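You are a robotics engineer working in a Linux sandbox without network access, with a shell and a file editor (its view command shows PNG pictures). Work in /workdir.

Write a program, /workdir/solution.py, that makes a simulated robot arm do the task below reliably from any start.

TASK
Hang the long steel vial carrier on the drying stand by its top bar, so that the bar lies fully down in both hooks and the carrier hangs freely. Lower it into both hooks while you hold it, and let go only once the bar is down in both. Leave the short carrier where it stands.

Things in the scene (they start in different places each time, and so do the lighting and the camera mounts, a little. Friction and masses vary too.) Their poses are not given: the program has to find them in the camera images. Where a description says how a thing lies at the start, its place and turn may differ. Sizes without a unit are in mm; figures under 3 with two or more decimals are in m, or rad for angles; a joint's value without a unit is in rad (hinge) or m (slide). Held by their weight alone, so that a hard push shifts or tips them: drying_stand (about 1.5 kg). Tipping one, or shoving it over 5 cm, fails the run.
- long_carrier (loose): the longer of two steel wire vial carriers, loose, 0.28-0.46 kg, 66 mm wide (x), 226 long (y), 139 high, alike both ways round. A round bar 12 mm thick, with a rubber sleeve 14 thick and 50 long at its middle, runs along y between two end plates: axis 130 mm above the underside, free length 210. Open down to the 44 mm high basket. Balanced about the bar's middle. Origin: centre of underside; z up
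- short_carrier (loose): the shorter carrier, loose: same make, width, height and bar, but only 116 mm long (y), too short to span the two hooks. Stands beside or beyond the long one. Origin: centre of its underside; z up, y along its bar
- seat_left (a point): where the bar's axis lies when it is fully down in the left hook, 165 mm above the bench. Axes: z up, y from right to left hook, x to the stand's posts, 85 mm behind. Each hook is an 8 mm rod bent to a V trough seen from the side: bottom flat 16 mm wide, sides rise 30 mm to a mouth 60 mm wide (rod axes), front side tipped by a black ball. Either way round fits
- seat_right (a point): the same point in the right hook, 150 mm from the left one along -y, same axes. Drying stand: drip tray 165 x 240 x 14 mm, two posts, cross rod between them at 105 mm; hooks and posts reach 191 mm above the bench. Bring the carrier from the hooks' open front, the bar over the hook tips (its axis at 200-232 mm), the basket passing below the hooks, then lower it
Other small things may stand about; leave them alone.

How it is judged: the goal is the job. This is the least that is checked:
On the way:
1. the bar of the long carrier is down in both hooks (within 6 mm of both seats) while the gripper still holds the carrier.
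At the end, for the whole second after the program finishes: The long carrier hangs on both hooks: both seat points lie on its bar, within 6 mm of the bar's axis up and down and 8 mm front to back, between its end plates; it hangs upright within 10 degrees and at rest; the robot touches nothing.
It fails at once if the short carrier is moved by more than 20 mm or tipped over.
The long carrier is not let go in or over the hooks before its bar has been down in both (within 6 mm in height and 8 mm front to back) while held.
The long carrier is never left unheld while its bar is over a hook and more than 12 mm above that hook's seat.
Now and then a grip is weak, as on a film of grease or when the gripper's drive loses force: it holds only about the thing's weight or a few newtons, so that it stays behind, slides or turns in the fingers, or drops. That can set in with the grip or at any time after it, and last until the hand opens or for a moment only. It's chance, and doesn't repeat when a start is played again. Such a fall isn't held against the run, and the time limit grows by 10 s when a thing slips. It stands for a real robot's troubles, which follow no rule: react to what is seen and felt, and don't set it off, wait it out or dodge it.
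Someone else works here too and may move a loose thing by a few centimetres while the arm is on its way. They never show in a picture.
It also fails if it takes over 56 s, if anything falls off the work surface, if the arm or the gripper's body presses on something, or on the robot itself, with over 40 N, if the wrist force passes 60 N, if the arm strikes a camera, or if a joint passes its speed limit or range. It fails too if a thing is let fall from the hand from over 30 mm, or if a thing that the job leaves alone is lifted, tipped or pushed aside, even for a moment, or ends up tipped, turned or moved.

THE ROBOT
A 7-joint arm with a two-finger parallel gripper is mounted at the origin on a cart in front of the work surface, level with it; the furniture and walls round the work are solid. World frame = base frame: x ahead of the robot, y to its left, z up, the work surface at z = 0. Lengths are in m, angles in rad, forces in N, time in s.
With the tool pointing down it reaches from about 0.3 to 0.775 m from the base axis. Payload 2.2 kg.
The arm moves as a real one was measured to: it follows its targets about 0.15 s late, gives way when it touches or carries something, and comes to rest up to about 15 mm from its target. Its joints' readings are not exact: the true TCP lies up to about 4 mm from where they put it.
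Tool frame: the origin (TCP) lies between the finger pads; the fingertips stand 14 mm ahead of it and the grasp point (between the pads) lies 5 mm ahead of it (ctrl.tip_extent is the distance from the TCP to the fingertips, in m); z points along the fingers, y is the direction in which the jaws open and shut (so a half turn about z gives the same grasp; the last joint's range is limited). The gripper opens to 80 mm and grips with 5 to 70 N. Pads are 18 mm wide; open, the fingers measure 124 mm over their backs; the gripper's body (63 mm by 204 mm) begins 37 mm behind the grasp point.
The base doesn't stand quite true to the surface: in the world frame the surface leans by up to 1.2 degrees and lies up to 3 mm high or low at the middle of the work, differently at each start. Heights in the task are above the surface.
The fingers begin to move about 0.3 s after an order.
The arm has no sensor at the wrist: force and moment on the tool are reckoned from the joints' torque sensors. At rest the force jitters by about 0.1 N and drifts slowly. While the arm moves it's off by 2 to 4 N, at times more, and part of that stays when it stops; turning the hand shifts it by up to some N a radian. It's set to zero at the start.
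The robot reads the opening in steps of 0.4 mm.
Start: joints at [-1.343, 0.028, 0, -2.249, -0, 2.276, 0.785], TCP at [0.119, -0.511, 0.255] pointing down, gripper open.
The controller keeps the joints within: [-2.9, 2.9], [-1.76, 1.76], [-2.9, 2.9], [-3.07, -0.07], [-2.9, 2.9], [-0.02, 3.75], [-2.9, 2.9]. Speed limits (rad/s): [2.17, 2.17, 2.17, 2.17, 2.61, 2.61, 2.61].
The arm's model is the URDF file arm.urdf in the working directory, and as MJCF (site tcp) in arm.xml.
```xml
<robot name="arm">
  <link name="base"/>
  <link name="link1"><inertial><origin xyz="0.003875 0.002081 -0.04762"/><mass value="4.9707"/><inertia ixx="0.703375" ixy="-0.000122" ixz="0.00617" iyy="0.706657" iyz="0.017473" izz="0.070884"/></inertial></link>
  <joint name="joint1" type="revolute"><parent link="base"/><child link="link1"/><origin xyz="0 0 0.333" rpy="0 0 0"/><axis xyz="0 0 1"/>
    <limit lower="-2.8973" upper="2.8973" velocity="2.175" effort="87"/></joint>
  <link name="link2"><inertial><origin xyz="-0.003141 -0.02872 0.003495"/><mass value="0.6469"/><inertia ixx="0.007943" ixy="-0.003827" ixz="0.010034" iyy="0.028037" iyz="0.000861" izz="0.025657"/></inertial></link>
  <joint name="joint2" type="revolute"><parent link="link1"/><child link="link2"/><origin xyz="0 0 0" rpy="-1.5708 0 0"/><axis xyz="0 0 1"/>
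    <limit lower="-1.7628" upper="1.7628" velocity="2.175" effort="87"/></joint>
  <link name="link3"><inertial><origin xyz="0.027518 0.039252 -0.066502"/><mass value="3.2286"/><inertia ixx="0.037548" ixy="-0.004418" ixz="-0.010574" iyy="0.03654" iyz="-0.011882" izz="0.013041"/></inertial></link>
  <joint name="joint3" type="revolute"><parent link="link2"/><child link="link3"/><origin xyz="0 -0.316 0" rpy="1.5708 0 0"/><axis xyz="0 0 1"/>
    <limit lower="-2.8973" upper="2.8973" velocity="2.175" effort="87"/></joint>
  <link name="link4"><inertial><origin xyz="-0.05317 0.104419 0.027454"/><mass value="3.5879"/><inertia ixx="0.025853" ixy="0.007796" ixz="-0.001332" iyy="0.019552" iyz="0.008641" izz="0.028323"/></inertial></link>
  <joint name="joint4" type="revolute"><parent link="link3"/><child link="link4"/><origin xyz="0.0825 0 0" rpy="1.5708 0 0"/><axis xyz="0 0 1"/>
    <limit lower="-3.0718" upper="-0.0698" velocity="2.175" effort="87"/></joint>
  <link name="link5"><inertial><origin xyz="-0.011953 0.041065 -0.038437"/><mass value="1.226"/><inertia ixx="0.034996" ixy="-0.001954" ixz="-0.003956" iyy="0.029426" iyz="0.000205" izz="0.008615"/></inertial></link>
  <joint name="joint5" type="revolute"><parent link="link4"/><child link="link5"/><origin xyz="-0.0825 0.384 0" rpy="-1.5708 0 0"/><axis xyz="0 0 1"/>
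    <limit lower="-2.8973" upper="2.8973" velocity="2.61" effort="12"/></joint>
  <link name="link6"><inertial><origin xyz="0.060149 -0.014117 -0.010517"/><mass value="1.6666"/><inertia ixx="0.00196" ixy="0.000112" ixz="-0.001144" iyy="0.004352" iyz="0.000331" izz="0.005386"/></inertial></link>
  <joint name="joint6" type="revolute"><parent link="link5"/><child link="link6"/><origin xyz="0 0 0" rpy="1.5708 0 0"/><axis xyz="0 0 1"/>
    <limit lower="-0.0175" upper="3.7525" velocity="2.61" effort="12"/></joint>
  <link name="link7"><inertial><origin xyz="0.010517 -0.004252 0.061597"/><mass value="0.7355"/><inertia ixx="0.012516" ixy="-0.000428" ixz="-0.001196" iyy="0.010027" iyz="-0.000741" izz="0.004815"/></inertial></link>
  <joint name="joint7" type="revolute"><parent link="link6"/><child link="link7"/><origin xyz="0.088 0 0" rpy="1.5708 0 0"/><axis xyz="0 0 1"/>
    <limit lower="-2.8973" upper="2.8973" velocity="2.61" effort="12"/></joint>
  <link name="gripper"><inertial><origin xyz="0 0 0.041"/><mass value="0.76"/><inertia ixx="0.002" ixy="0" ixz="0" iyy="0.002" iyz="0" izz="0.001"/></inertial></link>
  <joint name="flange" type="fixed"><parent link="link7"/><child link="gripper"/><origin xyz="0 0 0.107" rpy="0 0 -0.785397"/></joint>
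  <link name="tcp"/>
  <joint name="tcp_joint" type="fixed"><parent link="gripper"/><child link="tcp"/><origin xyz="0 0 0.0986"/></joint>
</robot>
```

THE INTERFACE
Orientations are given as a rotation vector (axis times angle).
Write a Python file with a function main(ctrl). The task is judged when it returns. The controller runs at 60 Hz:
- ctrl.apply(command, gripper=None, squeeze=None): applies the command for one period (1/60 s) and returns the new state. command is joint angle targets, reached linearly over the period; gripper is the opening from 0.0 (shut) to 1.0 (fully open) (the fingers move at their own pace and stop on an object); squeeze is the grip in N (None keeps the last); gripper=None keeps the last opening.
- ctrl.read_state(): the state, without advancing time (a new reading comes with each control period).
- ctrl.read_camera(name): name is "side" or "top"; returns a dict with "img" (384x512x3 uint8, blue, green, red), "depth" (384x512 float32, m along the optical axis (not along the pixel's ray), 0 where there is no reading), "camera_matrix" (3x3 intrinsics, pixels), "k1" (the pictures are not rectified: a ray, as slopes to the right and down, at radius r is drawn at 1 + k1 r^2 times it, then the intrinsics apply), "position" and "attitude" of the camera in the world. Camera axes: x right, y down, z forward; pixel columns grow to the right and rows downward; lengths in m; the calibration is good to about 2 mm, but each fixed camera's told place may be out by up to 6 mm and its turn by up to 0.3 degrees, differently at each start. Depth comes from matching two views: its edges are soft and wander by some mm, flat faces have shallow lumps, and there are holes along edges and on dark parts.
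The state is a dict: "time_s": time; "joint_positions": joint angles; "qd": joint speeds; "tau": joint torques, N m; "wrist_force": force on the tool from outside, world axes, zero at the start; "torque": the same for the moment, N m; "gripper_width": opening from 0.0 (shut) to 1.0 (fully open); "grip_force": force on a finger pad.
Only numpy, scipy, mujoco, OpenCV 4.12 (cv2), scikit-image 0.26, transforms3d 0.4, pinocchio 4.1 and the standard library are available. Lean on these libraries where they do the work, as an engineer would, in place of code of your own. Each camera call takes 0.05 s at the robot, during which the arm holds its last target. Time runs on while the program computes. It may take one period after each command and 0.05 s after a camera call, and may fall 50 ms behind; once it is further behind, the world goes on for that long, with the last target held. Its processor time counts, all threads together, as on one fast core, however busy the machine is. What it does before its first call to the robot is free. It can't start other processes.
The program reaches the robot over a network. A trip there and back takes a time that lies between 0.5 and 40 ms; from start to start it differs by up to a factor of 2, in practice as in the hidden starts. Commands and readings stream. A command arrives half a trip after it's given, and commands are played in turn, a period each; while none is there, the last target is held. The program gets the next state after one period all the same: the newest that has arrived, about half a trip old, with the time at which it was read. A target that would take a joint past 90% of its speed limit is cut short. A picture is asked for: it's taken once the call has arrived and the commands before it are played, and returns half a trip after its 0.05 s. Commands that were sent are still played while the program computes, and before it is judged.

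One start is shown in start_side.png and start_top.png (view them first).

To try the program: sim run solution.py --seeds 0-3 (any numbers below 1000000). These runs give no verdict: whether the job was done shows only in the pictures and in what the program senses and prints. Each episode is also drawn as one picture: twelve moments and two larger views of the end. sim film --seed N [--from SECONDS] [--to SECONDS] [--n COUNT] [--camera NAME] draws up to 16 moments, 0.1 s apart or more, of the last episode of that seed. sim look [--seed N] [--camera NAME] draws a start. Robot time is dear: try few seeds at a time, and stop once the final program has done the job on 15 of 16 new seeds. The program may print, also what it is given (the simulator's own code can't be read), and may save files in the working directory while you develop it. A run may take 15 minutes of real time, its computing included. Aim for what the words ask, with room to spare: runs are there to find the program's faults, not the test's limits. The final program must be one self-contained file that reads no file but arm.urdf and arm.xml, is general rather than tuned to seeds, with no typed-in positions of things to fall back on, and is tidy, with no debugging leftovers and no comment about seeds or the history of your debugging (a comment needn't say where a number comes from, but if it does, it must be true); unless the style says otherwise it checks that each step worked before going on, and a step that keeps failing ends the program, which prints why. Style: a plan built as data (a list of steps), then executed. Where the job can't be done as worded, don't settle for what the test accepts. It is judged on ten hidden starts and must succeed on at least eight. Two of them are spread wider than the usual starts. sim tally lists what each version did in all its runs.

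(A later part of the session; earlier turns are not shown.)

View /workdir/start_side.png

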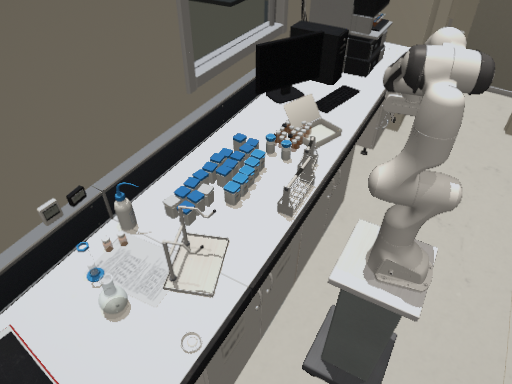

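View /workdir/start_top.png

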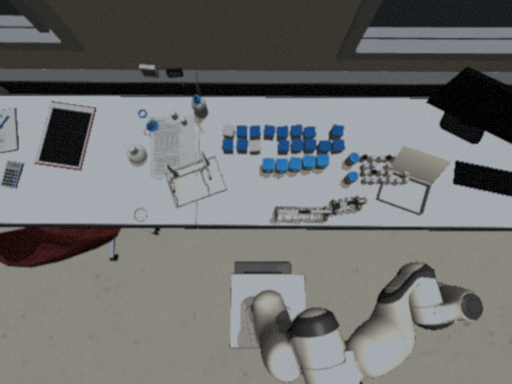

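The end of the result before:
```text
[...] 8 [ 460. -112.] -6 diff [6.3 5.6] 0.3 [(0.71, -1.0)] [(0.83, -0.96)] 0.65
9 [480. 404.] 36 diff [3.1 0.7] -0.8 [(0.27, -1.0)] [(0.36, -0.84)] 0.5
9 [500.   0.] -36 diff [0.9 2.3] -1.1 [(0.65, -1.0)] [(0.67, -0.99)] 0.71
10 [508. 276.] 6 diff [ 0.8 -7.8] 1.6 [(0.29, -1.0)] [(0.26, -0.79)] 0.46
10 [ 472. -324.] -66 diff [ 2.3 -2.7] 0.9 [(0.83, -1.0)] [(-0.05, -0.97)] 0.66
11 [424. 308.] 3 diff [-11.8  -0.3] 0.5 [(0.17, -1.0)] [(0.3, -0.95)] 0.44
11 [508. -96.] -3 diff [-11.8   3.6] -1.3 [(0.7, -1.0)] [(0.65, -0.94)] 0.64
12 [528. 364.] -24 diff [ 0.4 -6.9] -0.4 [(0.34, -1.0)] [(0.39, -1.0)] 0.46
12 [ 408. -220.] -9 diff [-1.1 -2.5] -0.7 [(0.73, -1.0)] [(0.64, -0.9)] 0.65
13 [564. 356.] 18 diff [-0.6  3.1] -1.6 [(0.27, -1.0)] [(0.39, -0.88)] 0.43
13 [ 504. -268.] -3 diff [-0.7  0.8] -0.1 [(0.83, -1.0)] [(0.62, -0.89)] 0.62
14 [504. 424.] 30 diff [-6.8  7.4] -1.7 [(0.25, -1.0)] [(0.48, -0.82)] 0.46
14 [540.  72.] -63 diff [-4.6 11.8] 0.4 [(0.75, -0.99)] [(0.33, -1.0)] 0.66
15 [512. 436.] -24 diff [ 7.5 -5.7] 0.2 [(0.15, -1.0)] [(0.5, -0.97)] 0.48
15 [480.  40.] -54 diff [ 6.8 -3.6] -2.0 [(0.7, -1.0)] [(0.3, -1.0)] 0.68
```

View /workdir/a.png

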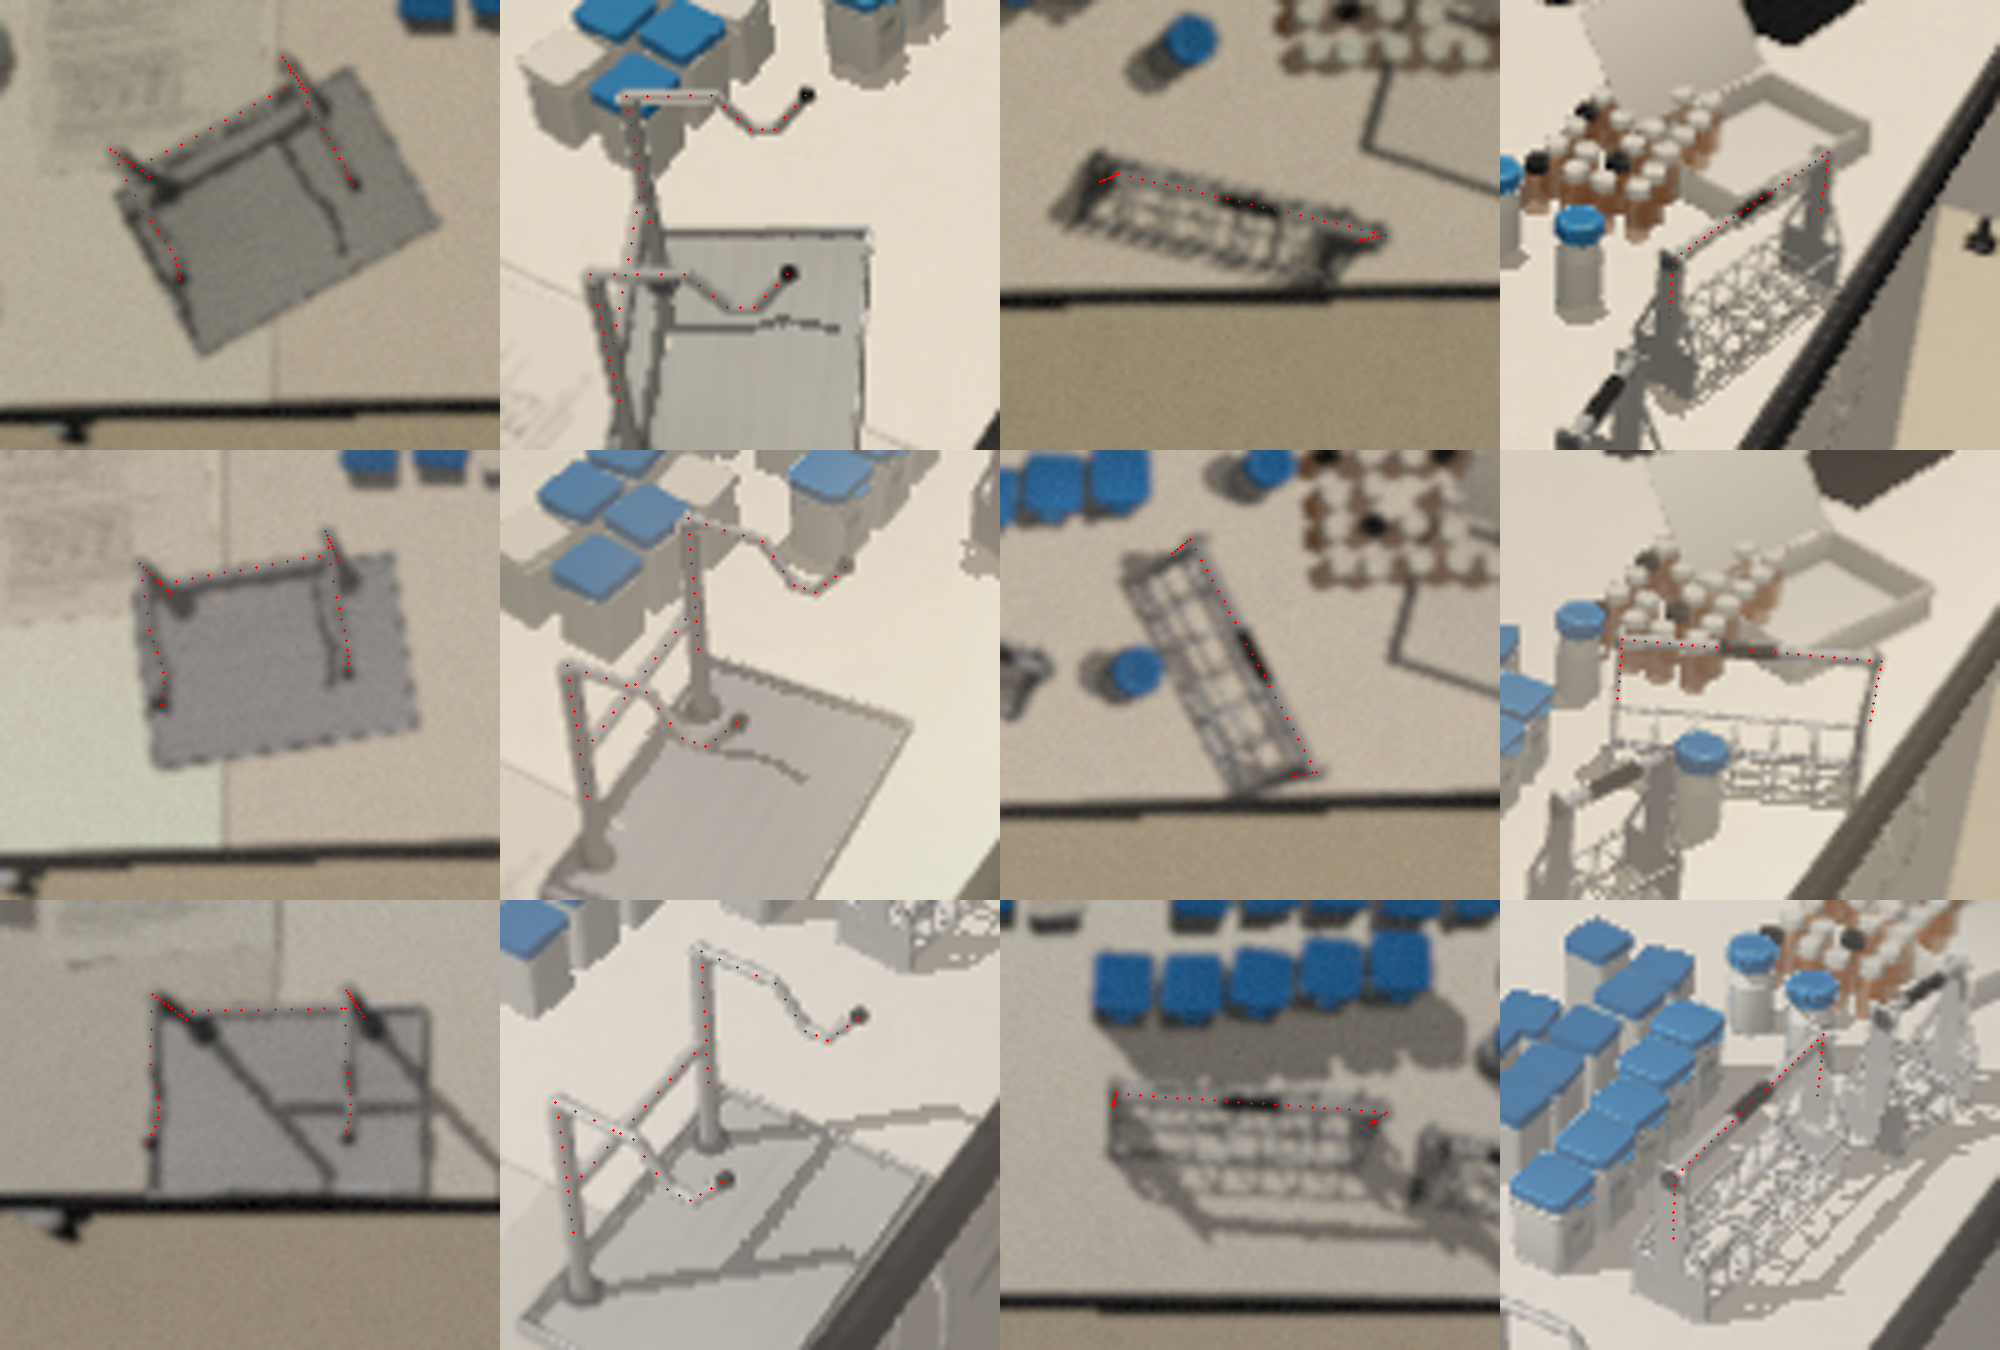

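```bash
cd /workdir; cat > arm0.py <<'E'

import pickle,time
DT=1/60
TOOL=np.array([[0,1,0],[1,0,0],[0,0,-1.]])
class Arm:
    def __init__(s,ctrl,model,bench):
        s.ctrl=ctrl;s.m=model;s.d=mujoco.MjData(model);s.BR,s.Bo=bench
        s.state=ctrl.read_state();s.q=s.state['joint_positions'].copy();s.trim=np.zeros(7);s.goal=s.pose();s.log=[];s.tag=''
    def fk(s,q):
        s.d.qpos[:]=q;mujoco.mj_kinematics(s.m,s.d)
        return (s.d.site_xpos[0]-s.Bo)@s.BR, s.BR.T@s.d.site_xmat[0].reshape(3,3)@TOOL
    def pose(s):
        p,R=s.fk(s.state['joint_positions']);return Pose(p,np.arctan2(-R[0,1],R[1,1]))
    def ik(s,g,q):
        J=np.zeros((6,7));gR=g.R
        for _ in range(2):
            p,R=s.fk(q);mujoco.mj_comPos(s.m,s.d);mujoco.mj_jacSite(s.m,s.d,J[:3],J[3:],0)
            e=np.r_[s.BR@(g.p-p),s.BR@Rotation.from_matrix(gR@R.T).as_rotvec(),-q[2]]
            q=q+np.linalg.solve(np.vstack([J,np.eye(7)[2]]),e)
        return q
    def tick(s,g,ki=0,**k):
        s.goal=g;s.q=s.ik(g,s.q);s.trim+=ki*DT*(s.q-s.state['joint_positions'])
        s.state=s.ctrl.apply(s.q+s.trim,**k);a=s.pose()
        s.log.append(dict(s.state,tag=s.tag,g=g.p,p=a.p,ey=a.yaw-g.yaw,q=s.q,trim=s.trim.copy()))
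    def move(s,g,T,tag):
        a=s.goal;s.tag=tag
        for u in np.arange(1,int(T*60)+1)/int(T*60):
            w=u**3*(10-15*u+6*u*u);s.tick(Pose(a.p+w*(g.p-a.p),a.yaw+w*(g.yaw-a.yaw)))
    def hold(s,T,tag,ki=0,**k):
        s.tag=tag
        for _ in range(int(T*60)):s.tick(s.goal,ki,**k)
def main(ctrl):
    model=mujoco.MjModel.from_xml_path('arm.xml')
    cams=[Camera(ctrl,n) for n in('top','side')]
    for c in cams:c.capture(5)
    bench=level_cameras(cams);o=[]
    for sh,h in((STAND,.165),(CARRIER,.13)):
        p=search(cams,sh,h);a,b=[refine([c],sh,p) for c in cams];o.append(Pose((a.p+b.p)/2,(a.yaw+b.yaw)/2))
    S,C=o;A=Arm(ctrl,model,bench);pics={}
    def snap(t):pics[t]={n:[ctrl.read_camera(n) for _ in range(3)] for n in('top','side')}
    at=lambda P,x,z:Pose(P.apply((x,0,z+.003)),P.yaw)
    A.move(at(A.goal,0,.05),.6,'up')
    A.move(at(C,0,.15),2.5,'go');A.move(at(C,0,.06),1,'go2');A.hold(.6,'rest');A.hold(1.2,'int',3);snap('hover')
    A.move(at(C,0,0),1,'down');A.hold(.4,'rest');A.hold(1.2,'int',3);snap('around')
    A.hold(1.5,'close',gripper=0,squeeze=50);snap('closed')
    A.move(at(C,0,.18),1.6,'lift');A.hold(.5,'rest')
    A.move(at(S,-.09,.145),2.5,'carry');A.move(at(S,-.09,.051),1.2,'low');A.hold(.4,'rest');A.hold(1.2,'int',3);snap('front')
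    A.move(at(S,0,.051),1.2,'in');A.hold(.4,'rest');A.hold(1.2,'int',3);snap('over')
    A.move(at(S,0,.015),1,'d1');A.hold(.3,'rest');A.hold(1.,'int',3)
    A.move(at(S,0,-.015),2.5,'d2');A.hold(.6,'rest');snap('seated')
    A.hold(1.2,'open',gripper=.7);A.move(at(S,0,.12),1.2,'away');snap('end');A.hold(1,'rest')
    pickle.dump((A.log,pics,[(c.R,c.p) for c in cams],(S.p,S.yaw),(C.p,C.yaw)),open('/workdir/data/trial.pkl','wb'))
E
cat vis.py arm0.py > trial.py; sim run trial.py --seeds 0
cat > pl.py <<'E'
import pickle,numpy as np,cv2
np.set_printoptions(precision=1,suppress=True,linewidth=200,sign=' ',floatmode='fixed')
L,pics,*_=pickle.load(open('data/trial.pkl','rb'))
for l in L[::12]:print('%5.1f %6s'%(l['time_s'],l['tag']),'z%.1f'%(l['p'][2]*1e3),(l['p']-l['g'])*1e3,'%.1f'%np.degrees(l['ey']),'F',l['wrist_force'],'w%.1f %.0f'%(l['gripper_width']*80,l['grip_force']),np.rint((l['q']+l['trim']-l['joint_positions'])*1e3).astype(int))
t=[np.vstack([cv2.resize(p['top'][0]['img'][90:290,140:400],None,fx=1.9,fy=1.9),cv2.resize(p['side'][0]['img'][110:310,110:370],None,fx=1.9,fy=1.9)]) for p in pics.values()]
t.append(t[0]*0);cv2.imwrite('a.png',np.vstack([np.hstack(t[:4]),np.hstack(t[4:])]))
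E
python3 pl.py; ls pics
```

View /workdir/a.png

```text
seed 0: ran (34.58 s, 0.81 s of it while the program computed)
  peaks (forces smoothed over 0.04 s; joint_speed as a share of its limit): {'wrist_N': 3.99, 'joint_speed': 0.59}
seed 0 drawn, picture: /workdir/pics/film_17_0.png
1 run
  1.4     up z259.4 [-0.0 -0.0 -0.0] -0.0 F [ 0.1 -0.3 -0.0] w79.8 0 [  0   4   0   8   2 -13  -2]
  1.6     up z259.1 [ -0.0   0.0 -13.7] -0.0 F [ 0.1  0.3 -0.3] w79.8 0 [  0 -15   0  23   2 -47  -2]
  1.8     up z269.4 [  1.0  -4.4 -34.0] 0.0 F [ 0.2  0.7 -3.1] w79.8 0 [  -1  -47    0   42    2 -106   -2]
  2.0     go z302.6 [ 1.5 -6.1 -9.8] -0.0 F [ 0.3  1.1 -2.6] w79.8 0 [ -1 -18   0  11   2 -51  -2]
  2.2     go z312.2 [-1.0 -5.1  0.0] -1.0 F [-1.5  0.3 -2.6] w79.8 0 [  4  -3   0   1   2 -25 -15]
  2.4     go z310.5 [ -9.8 -14.1  -0.8] -5.8 F [-2.2 -0.7 -0.3] w79.8 0 [ 25 -26  -1 -25   2 -17 -79]
  2.6     go z306.1 [-17.6 -28.4  -3.4] -12.0 F [-3.7 -1.4 -1.3] w79.8 0 [  52  -66   -4  -66    3   -6 -164]
  2.8     go z303.1 [-24.2 -39.7  -3.4] -18.4 F [-4.2 -2.2  0.6] w79.8 0 [  81  -92   -9  -94    4    8 -250]
  3.0     go z301.5 [-30.1 -45.5  -1.3] -23.7 F [-4.7 -2.4 -1.0] w79.8 0 [ 112  -91  -13  -97    6   22 -318]
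  3.2     go z298.6 [-33.9 -46.4   0.2] -26.9 F [-7.1 -3.5  1.5] w79.8 0 [ 135  -71  -18  -78    8   34 -356]
  3.4     go z295.4 [-35.4 -43.1   1.4] -27.6 F [-8.0 -5.4 -0.8] w79.8 0 [ 143  -36  -21  -47   10   43 -365]
  3.6     go z291.9 [-33.1 -37.0   1.8] -25.7 F [-7.2 -7.7 -0.9] w79.8 0 [ 131   -1  -22  -12    9   39 -344]
  3.8     go z290.2 [-30.1 -26.7   3.4] -21.4 F [-7.2 -7.8 -0.8] w79.8 0 [ 104   34  -22   21    9   30 -296]
  4.0     go z286.2 [-25.7 -15.3   1.6] -15.4 F [-4.8 -9.0 -1.0] w79.8 0 [  73   48  -22   44   10   13 -224]
  4.2     go z283.9 [-16.4  -6.6   0.5] -9.0 F [ -3.0 -11.0  -0.1] w79.8 0 [  45   34  -22   33   10   10 -140]
  4.4     go z281.8 [-8.1 -0.2 -1.2] -3.7 F [-3.0 -9.6 -0.4] w79.8 0 [ 25  15 -21  16  10  10 -67]
  4.6    go2 z281.2 [-5.2  1.1 -0.6] -1.3 F [ -5.0 -10.6  -0.2] w79.8 0 [ 18   8 -19   8  10  13 -30]
  4.8    go2 z280.2 [-5.5  0.5 13.9] -0.9 F [ -3.9 -10.0   0.1] w79.8 0 [ 18  29 -17 -11  11  55 -22]
  5.0    go2 z264.6 [-4.4  0.3 29.4] -0.9 F [ -2.8 -10.3   3.0] w79.8 0 [ 18  52 -17 -32  12 104 -22]
  5.2    go2 z229.4 [-4.8  0.6 23.6] -0.8 F [-1.9 -9.5  1.4] w79.8 0 [ 18  49 -17 -21  13  95 -23]
  5.4    go2 z200.0 [-3.8  0.3  6.6] -0.8 F [ -2.9 -11.2   0.2] w79.8 0 [ 18  14 -17 -11  14  52 -24]
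  5.6   rest z190.2 [-2.3 -0.4 -2.8] -0.8 F [-3.6 -9.3 -0.2] w79.8 0 [ 18 -10 -17 -10  14  26 -24]
  5.8   rest z190.3 [-1.9 -0.5 -2.7] -0.8 F [-3.3 -9.7  0.2] w79.8 0 [ 18 -10 -17 -10  14  24 -24]
  6.0   rest z190.3 [-1.9 -0.5 -2.7] -0.8 F [-3.0 -9.6  0.3] w79.8 0 [ 18 -10 -17 -10  14  24 -24]
  6.2    int z190.3 [-1.9 -0.5 -2.7] -0.8 F [-3.2 -9.9 -0.1] w79.8 0 [ 25 -13 -24 -14  19  32 -32]
  6.4    int z191.0 [-0.2 -1.0 -2.0] -0.4 F [-4.0 -9.4  0.3] w79.8 0 [ 29 -19 -28 -20  27  36 -38]
  6.6    int z191.8 [ 1.7 -1.2 -1.2] -0.0 F [-4.4 -9.3 -0.5] w79.8 0 [ 24 -25 -23 -26  29  34 -35]
  6.8    int z192.2 [ 1.9 -0.9 -0.8] 0.1 F [-4.3 -8.8 -1.6] w79.8 0 [ 20 -29 -19 -30  26  32 -30]
  7.0    int z192.8 [ 0.7 -0.2 -0.2] 0.1 F [ -3.4 -10.3  -2.4] w79.8 0 [ 18 -27 -17 -28  23  31 -27]
  7.2    int z193.4 [-0.3  0.2  0.4] 0.1 F [-2.3 -9.1 -1.4] w79.8 0 [ 17 -22 -16 -24  22  30 -26]
  7.8   down z193.5 [-0.5  0.2  1.2] 0.1 F [-1.4 -9.7 -2.0] w79.8 0 [ 16 -19 -15 -23  22  31 -25]
  8.0   down z192.7 [-1.0  0.4 10.9] 0.1 F [-1.6 -9.9 -0.6] w79.8 0 [ 17   4 -15 -25  22  56 -26]
  8.2   down z185.0 [-4.5  1.5 23.8] 0.0 F [ -3.2 -10.6   2.7] w79.8 0 [ 18  45 -15 -15  24  83 -27]
  8.4   down z164.1 [-6.3  1.9 22.6] 0.0 F [-2.9 -9.4  0.8] w79.8 0 [ 18  49 -15  -4  25  76 -28]
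  8.6   down z143.3 [-5.7  1.3 10.0] -0.0 F [ -2.8 -10.5  -0.1] w79.8 0 [ 18  16 -15  -3  25  43 -28]
  8.8   rest z135.8 [-5.2  0.9  2.8] -0.0 F [-2.3 -9.5  0.3] w79.8 0 [ 18  -3 -15  -3  25  22 -28]
  9.0   rest z135.9 [-4.9  0.8  2.9] -0.1 F [-3.0 -9.9  0.9] w79.8 0 [ 18  -3 -15  -3  25  21 -28]
  9.2    int z135.9 [-4.9  0.8  2.9] -0.1 F [ -3.1 -10.0   0.8] w79.8 0 [ 18   4 -14   4  26  17 -29]
  9.4    int z136.2 [-4.3  0.9  3.2] -0.0 F [-3.6 -9.9 -0.3] w79.8 0 [ 17  16 -13  16  26  12 -29]
  9.6    int z136.1 [-2.1  0.6  3.1] -0.0 F [ -4.2 -10.7  -0.2] w79.8 0 [ 15  22 -12  21  26   6 -30]
  9.8    int z133.4 [ 0.1 -0.2  0.4] -0.0 F [ -2.9 -10.8   1.2] w79.8 0 [ 14  15 -11  17  26   0 -30]
 10.0    int z131.5 [ 1.4 -0.7 -1.5] -0.0 F [ -4.5 -11.2   1.1] w79.8 0 [ 12   5  -9  12  26  -5 -29]
 10.2    int z131.5 [ 1.7 -0.8 -1.5] 0.0 F [-3.8 -9.8  1.2] w79.8 0 [ 11   1  -8   9  25 -11 -29]
 10.8  close z131.5 [ 1.7 -0.8 -1.5] 0.0 F [-3.7 -9.8  1.4] w79.8 0 [ 11  -1  -7   9  25 -13 -29]
 11.0  close z131.5 [ 1.7 -0.8 -1.5] 0.0 F [-3.6 -9.7  1.3] w79.8 0 [ 11  -1  -7   9  25 -13 -29]
 11.2  close z131.5 [ 1.7 -0.8 -1.5] 0.0 F [-3.7 -9.8  1.3] w64.2 0 [ 11  -1  -7   9  25 -13 -29]
 11.4  close z131.5 [ 1.7 -0.8 -1.5] 0.0 F [-3.9 -9.9  1.4] w44.7 0 [ 11  -1  -7   9  25 -13 -29]
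 11.6  close z131.5 [ 1.7 -0.8 -1.5] 0.0 F [-3.9 -9.8  1.3] w24.8 0 [ 11  -1  -7   9  25 -13 -29]
 11.8  close z131.5 [ 1.7 -0.8 -1.5] 0.0 F [-3.2 -9.9 -0.0] w12.8 50 [ 11  -1  -7   9  25 -13 -29]
 12.0  close z131.5 [ 1.7 -0.8 -1.5] 0.0 F [-3.1 -9.9 -0.3] w12.8 50 [ 11  -1  -7   9  25 -13 -29]
 12.6   lift z131.5 [ 1.7 -0.8 -1.5] 0.0 F [-3.2 -9.8 -0.3] w12.8 50 [ 11  -1  -7   9  25 -13 -29]
 12.8   lift z131.5 [ 1.7 -0.8 -5.1] 0.0 F [-3.0 -9.8 -0.3] w12.8 50 [ 10 -10  -7   9  25 -23 -28]
 13.0   lift z132.2 [  2.6  -1.1 -21.5] 0.0 F [ -3.5 -10.1  -3.7] w12.8 50 [ 10 -52  -7  10  23 -68 -27]
 13.2   lift z145.8 [  7.1  -2.4 -39.8] 0.0 F [ -2.3 -10.0  -5.7] w12.8 50 [   8 -102   -7    8   21 -120  -26]
 13.4   lift z182.3 [ 10.1  -2.5 -44.2] 0.1 F [ -3.1 -10.2  -4.8] w12.8 50 [   7 -106   -7   16   18 -135  -24]
 13.6   lift z227.7 [  9.3  -1.1 -38.8] 0.2 F [-1.8 -9.9 -4.6] w12.8 50 [   6  -79   -7   33   17 -126  -23]
 13.8   lift z268.6 [  7.6   0.6 -27.6] 0.3 F [-2.9 -9.6 -4.0] w12.8 50 [  5 -45  -7  38  16 -99 -23]
 14.0   lift z296.3 [  6.3   1.8 -14.5] 0.4 F [-2.4 -8.7 -4.2] w12.8 50 [  4 -19  -7  29  16 -64 -23]
 14.2   rest z307.0 [ 5.8  2.3 -6.0] 0.4 F [ -2.3 -10.6  -4.1] w12.8 50 [  4  -7  -7  17  16 -38 -23]
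 14.4   rest z307.3 [ 5.4  2.4 -5.7] 0.4 F [ -2.9 -10.4  -4.7] w12.8 50 [  4  -7  -7  16  16 -34 -23]
 14.6   rest z307.3 [ 5.4  2.4 -5.7] 0.4 F [ -2.8 -10.6  -4.8] w12.8 50 [  4  -7  -7  16  16 -34 -23]
 14.8  carry z307.3 [ 5.4  2.0 -5.7] 0.4 F [ -2.7 -10.7  -4.9] w12.8 50 [  5  -7  -7  16  16 -34 -21]
 15.0  carry z307.3 [ 5.1 -4.7 -5.7] 0.8 F [ -2.8 -10.5  -4.6] w12.8 50 [ 18 -14  -7   9  16 -33  -2]
 15.2  carry z306.9 [  6.1 -18.9  -6.1] 2.3 F [ -2.0 -11.8  -2.1] w12.8 50 [ 47 -33  -7 -10  12 -28  56]
 15.4  carry z307.3 [  9.9 -31.6  -5.7] 4.0 F [ -2.2 -11.5  -3.7] w12.8 50 [ 75 -54  -7 -34   8 -18 115]
 15.6  carry z307.4 [ 11.0 -40.4  -5.6] 5.0 F [ -2.1 -12.3  -4.1] w12.8 50 [101 -56 -10 -35   7 -15 157]
 15.8  carry z308.2 [  9.7 -45.3  -4.8] 5.7 F [ -3.1 -11.0  -4.3] w12.8 50 [122 -36 -15 -17   7 -15 185]
 16.0  carry z309.1 [  6.8 -45.9  -3.9] 6.1 F [ -3.7 -12.3  -2.9] w12.8 50 [128  -5 -18  12   6 -15 194]
 16.2  carry z309.2 [ -1.9 -43.3  -3.8] 6.1 F [ -2.7 -11.6  -4.2] w12.8 50 [117  38 -19  56   6 -16 182]
 16.4  carry z312.7 [ -7.5 -37.5  -0.3] 5.7 F [ -4.1 -11.6  -3.7] w12.8 50 [ 95  70 -19  83   6 -20 153]
 16.6  carry z312.0 [ -7.6 -27.4  -1.0] 4.9 F [-4.6 -9.8 -3.4] w12.8 50 [ 71  65 -19  83   5 -26 116]
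 16.8  carry z310.2 [ -5.6 -14.5  -2.8] 4.1 F [ -3.9 -10.4  -4.9] w12.8 50 [ 47  43 -19  65   5 -31  77]
 17.0  carry z309.3 [-3.4 -2.7 -3.7] 3.2 F [ -3.0 -11.0  -3.2] w12.8 50 [ 29  21 -19  43   5 -34  44]
 17.2    low z308.9 [-1.6  3.9 -4.1] 2.6 F [-4.6 -9.8 -4.6] w12.8 50 [ 19   7 -19  28   5 -34  25]
 17.4    low z308.9 [-0.7  3.9  0.0] 2.4 F [ -4.5 -11.8  -4.2] w12.8 50 [ 19  10 -18  20   5 -24  22]
 17.6    low z305.4 [-0.7  3.6 14.1] 2.4 F [-5.9 -9.2 -3.6] w12.8 50 [ 19  23 -17  -4   5  20  21]
 17.8    low z287.1 [-2.1  2.6 23.6] 2.3 F [-4.2 -8.7 -0.5] w12.8 50 [ 20  30 -17 -29   6  78  21]
 18.0    low z256.1 [-1.9  2.3 19.3] 2.3 F [-3.9 -7.8 -1.1] w12.8 50 [ 20  26 -17 -26   7  78  20]
 18.2    low z229.3 [-1.3  2.3  7.6] 2.2 F [ -6.1 -10.7  -2.7] w12.8 50 [ 19   8 -17 -15   7  51  20]
 18.4   rest z216.7 [-0.3  2.7 -2.3] 2.2 F [ -4.3 -10.1  -1.9] w12.8 50 [ 19 -11 -17 -10   7  26  20]
 18.6   rest z215.9 [ 0.2  3.0 -3.1] 2.2 F [-4.0 -9.9 -0.5] w12.8 50 [ 19 -13 -17 -10   7  21  20]
 18.8    int z215.9 [ 0.3  3.1 -3.1] 2.2 F [-4.4 -9.8 -1.2] w12.8 50 [ 20 -14 -18 -11   7  22  22]
 19.0    int z216.1 [ 0.8  3.2 -2.9] 1.9 F [ -4.8 -10.2  -2.9] w12.8 50 [ 23 -25 -22 -24  -4  34  46]
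 19.2    int z216.1 [ 2.2  3.3 -2.9] 0.6 F [-6.4 -8.1 -3.5] w12.8 50 [ 23 -36 -21 -34 -15  34  47]
 19.4    int z216.6 [ 1.5  2.5 -2.4] -0.3 F [-5.3 -9.2 -4.4] w12.8 50 [ 21 -40 -19 -35 -26  29  41]
 19.6    int z218.9 [-0.2  0.9 -0.1] -0.5 F [-2.9 -6.7 -3.8] w12.8 50 [ 19 -33 -17 -28 -28  26  35]
 19.8    int z220.0 [-1.1 -0.4  1.0] -0.3 F [-4.1 -8.1 -3.4] w12.8 50 [ 19 -24 -17 -21 -24  25  30]
 20.4     in z219.9 [-1.0 -0.8  0.9] -0.1 F [-3.9 -7.5 -3.4] w12.8 50 [ 18 -21 -16 -18 -20  23  29]
 20.6     in z219.9 [-5.0 -0.2  0.9] -0.1 F [-3.7 -7.4 -3.4] w12.8 50 [ 13 -13 -16  -7 -20  20  24]
 20.8     in z220.4 [-19.4   0.4   1.4] -0.3 F [-5.3 -6.8 -3.8] w12.8 50 [ -6  22 -12  40 -18   3   5]
 21.0     in z224.8 [-32.3  -0.1   5.8] -1.1 F [-7.3 -7.6 -3.4] w12.8 50 [-27  67   0  93 -13 -20 -23]
 21.2     in z226.0 [-29.5  -0.5   7.0] -1.9 F [-7.4 -8.2 -3.2] w12.8 50 [-25  70   2 103 -11 -44 -34]
 21.4     in z223.1 [-16.1  -0.7   4.1] -2.0 F [-4.7 -8.9 -3.8] w12.8 50 [-13  39   2  75 -11 -58 -24]
 21.6   rest z221.4 [-4.4 -0.4  2.4] -2.0 F [-4.5 -9.3 -4.6] w12.8 50 [ -5   8   2  35 -11 -48 -16]
 21.8   rest z221.4 [-2.4  0.2  2.4] -2.0 F [-5.4 -8.1 -4.4] w12.8 50 [ -4   1   2  24 -11 -41 -15]
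 22.0    int z221.4 [-2.5  0.1  2.4] -2.0 F [-5.6 -8.5 -3.7] w12.8 50 [ -5   3   3  26 -10 -44 -17]
 22.2    int z221.5 [-3.1 -0.2  2.5] -1.7 F [-5.3 -9.3 -3.9] w12.8 50 [-19  19  15  51  -4 -73 -39]
 22.4    int z221.4 [-1.9 -1.9  2.4] -0.7 F [-5.5 -7.0 -3.0] w12.8 50 [-28  24  25  53   3 -66 -37]
 22.6    int z219.2 [ 0.7 -1.9  0.2] 0.1 F [-4.8 -9.6 -2.7] w12.8 50 [-25  13  24  38  10 -51 -28]
 22.8    int z217.7 [ 1.7 -0.5 -1.3] 0.4 F [-4.2 -9.5 -3.5] w12.8 50 [-19   2  18  26  16 -42 -25]
 23.0    int z217.9 [ 1.7 -0.0 -1.1] 0.5 F [-4.5 -9.0 -2.8] w12.8 50 [-16  -3  14  19  23 -37 -24]
 23.6     d1 z217.9 [ 1.4  0.6 -1.1] 0.2 F [-5.0 -9.2 -3.1] w12.8 50 [-15  -7  12  14  21 -34 -24]
 23.8     d1 z217.9 [ 1.4  0.6  1.5] 0.2 F [-5.0 -9.5 -3.1] w12.8 50 [-14  -3  12  12  21 -28 -24]
 24.0     d1 z217.2 [  1.3   0.5  10.7] 0.2 F [-4.8 -8.6 -3.6] w12.8 50 [-14  11  12   5  21  -7 -25]
 24.2     d1 z207.6 [-0.4 -0.3 14.2] 0.1 F [-3.7 -9.3 -0.8] w12.8 50 [-14  16  12  -2  21  22 -25]
 24.4     d1 z193.4 [-1.9 -1.2  8.7] 0.1 F [-3.3 -9.1 -1.2] w12.8 50 [-14   5  12  -6  22  33 -25]
 24.6   rest z185.1 [-1.1 -1.0  2.1] 0.1 F [-4.9 -7.1 -1.9] w12.8 50 [-14  -8  12  -7  22  22 -25]
 24.8   rest z184.4 [-0.8 -0.8  1.4] 0.1 F [-6.1 -7.6 -1.4] w12.8 50 [-14 -10  12  -7  21  19 -25]
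 25.0    int z184.4 [-0.7 -0.8  1.4] 0.1 F [-6.2 -8.0 -1.8] w12.8 50 [-12 -13  11 -18  23  39 -25]
 25.2    int z184.4 [ 1.3  0.2  1.4] 0.0 F [-5.1 -9.0 -3.0] w12.8 50 [-10 -20   9 -32  23  53 -25]
 25.4    int z181.6 [ 1.9  0.5 -1.4] -0.0 F [-4.4 -9.0 -2.9] w12.8 50 [ -8 -26   8 -32  23  40 -26]
 25.6    int z180.0 [ 2.1  0.6 -3.0] -0.0 F [-5.5 -9.7 -1.1] w12.8 50 [ -6 -32   6 -31  23  27 -26]
 25.8    int z180.8 [ 2.0  0.6 -2.2] -0.1 F [-4.6 -9.3 -1.0] w12.8 50 [ -4 -36   4 -33  23  22 -26]
 26.0     d2 z182.8 [ 1.1  0.2 -0.1] -0.1 F [ -3.6 -10.0  -2.9] w12.8 50 [ -3 -31   3 -29  23  21 -26]
 26.2     d2 z183.3 [ 0.3 -0.2  0.8] -0.1 F [-3.4 -9.6 -3.0] w12.8 50 [ -3 -27   3 -26  23  22 -26]
 26.4     d2 z182.9 [-0.2 -0.4  1.8] -0.1 F [-4.0 -9.6 -4.0] w12.8 50 [ -3 -24   3 -26  23  25 -26]
 26.6     d2 z182.0 [-0.9 -0.7  3.4] -0.1 F [-4.2 -9.4 -3.2] w12.8 50 [ -3 -20   3 -25  23  30 -26]
 26.8     d2 z180.4 [-1.8 -1.2  5.3] -0.1 F [ -3.3 -10.1  -3.5] w12.8 50 [ -3 -14   3 -21  23  32 -27]
 27.0     d2 z178.3 [-3.0 -1.8  7.3] -0.1 F [-4.2 -8.6 -3.1] w12.8 50 [ -3  -7   3 -16  23  33 -27]
 27.2     d2 z175.4 [-4.0 -2.4  8.9] -0.1 F [-3.0 -8.5 -1.7] w12.8 50 [ -3  -1   3 -11  23  34 -27]
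 27.4     d2 z170.7 [-4.1 -2.5  8.5] -0.1 F [ -4.0 -10.1  -2.6] w12.8 50 [ -3  -1   3 -10  23  32 -27]
 27.6     d2 z167.0 [-3.3 -2.2  8.5] -0.0 F [-4.1 -9.0 -0.0] w12.8 50 [ -3  -2   3 -11  24  29 -26]
 27.8     d2 z165.0 [-2.5 -1.9  9.4] 0.1 F [ -4.0 -10.5   0.0] w12.8 50 [ -2  -1   3 -12  24  27 -24]
 28.0     d2 z164.9 [-2.3 -1.8 11.0] 0.1 F [ -5.8 -10.7   2.2] w12.8 50 [ -2   1   3 -12  24  29 -23]
 28.2     d2 z164.8 [-2.2 -1.8 11.7] 0.1 F [ -5.9 -10.5   3.4] w12.8 50 [ -2   2   3 -12  24  31 -23]
 28.4   rest z164.8 [-2.2 -1.8 11.8] 0.1 F [ -5.8 -10.6   3.7] w12.8 50 [ -2   3   3 -12  24  31 -23]
 28.6   rest z164.8 [-2.2 -1.8 11.8] 0.1 F [ -5.8 -10.7   3.6] w12.8 50 [ -2   3   3 -12  24  31 -23]
 28.8   rest z164.8 [-2.2 -1.8 11.8] 0.1 F [ -5.7 -10.5   3.7] w12.8 50 [ -2   3   3 -12  24  31 -23]
 29.3   open z164.8 [-2.2 -1.8 11.8] 0.1 F [ -5.7 -10.6   3.7] w12.8 50 [ -2   3   3 -12  24  31 -23]
 29.5   open z164.8 [-2.2 -1.8 11.8] 0.1 F [ -5.8 -10.6   3.6] w12.8 50 [ -2   3   3 -12  24  31 -23]
 29.7   open z163.7 [-2.7 -1.8 10.7] 0.1 F [-4.2 -8.3  1.1] w19.2 0 [ -2   1   3 -11  23  30 -23]
 29.9   open z160.5 [-3.1 -2.1  7.5] 0.1 F [-5.1 -8.5  0.8] w38.3 0 [ -2  -4   3 -10  23  25 -23]
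 30.1   open z160.5 [-3.0 -2.0  7.5] 0.1 F [-4.5 -8.8  1.4] w55.0 0 [ -2  -4   3 -10  23  24 -23]
 30.3   open z160.5 [-3.0 -2.0  7.5] 0.1 F [-4.4 -8.7  1.3] w56.1 0 [ -2  -4   3 -10  23  24 -23]
 30.5   away z160.5 [-3.0 -2.0  7.5] 0.1 F [-4.2 -8.8  1.2] w56.1 0 [ -2  -4   3 -10  23  24 -23]
 30.7   away z160.5 [-3.0 -2.0  1.6] 0.1 F [-4.5 -8.6  1.4] w56.1 0 [ -3 -15   3  -9  22  12 -23]
 30.9   away z163.5 [ -1.8  -1.4 -20.7] 0.1 F [-6.0 -9.8 -2.2] w56.1 0 [ -3 -55   3  -1  21 -41 -22]
 31.1   away z189.6 [  3.8   1.6 -34.4] 0.1 F [-4.4 -9.8 -1.8] w56.1 0 [  -4  -76    3   15   20 -109  -22]
 31.3   away z234.6 [  3.3   2.3 -27.8] 0.2 F [-5.2 -9.3 -2.2] w56.1 0 [  -5  -54    3   27   19 -107  -21]
 31.5   away z273.7 [  0.3   1.7 -10.6] 0.3 F [ -4.1 -10.1  -1.5] w56.1 0 [ -6 -19   3  27  19 -73 -21]
 32.1   rest z291.3 [-1.8  1.1  3.3] 0.3 F [-2.9 -9.0 -1.8] w56.1 0 [ -6   0   3  14  19 -34 -21]
 32.3   rest z291.3 [-1.8  1.1  3.3] 0.3 F [-3.1 -9.0 -1.8] w56.1 0 [ -6   0   3  14  19 -34 -21]
 32.5   rest z291.3 [-1.8  1.1  3.3] 0.3 F [-3.0 -8.9 -1.9] w56.1 0 [ -6   0   3  14  19 -34 -21]
 32.7   rest z291.3 [-1.8  1.1  3.3] 0.3 F [-3.1 -9.1 -1.7] w56.1 0 [ -6   0   3  14  19 -34 -21]
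 32.9   rest z291.3 [-1.8  1.0  3.3] 0.3 F [-3.3 -9.1 -1.7] w56.1 0 [ -6   0   3  14  19 -34 -21]
film_17_0.png
```

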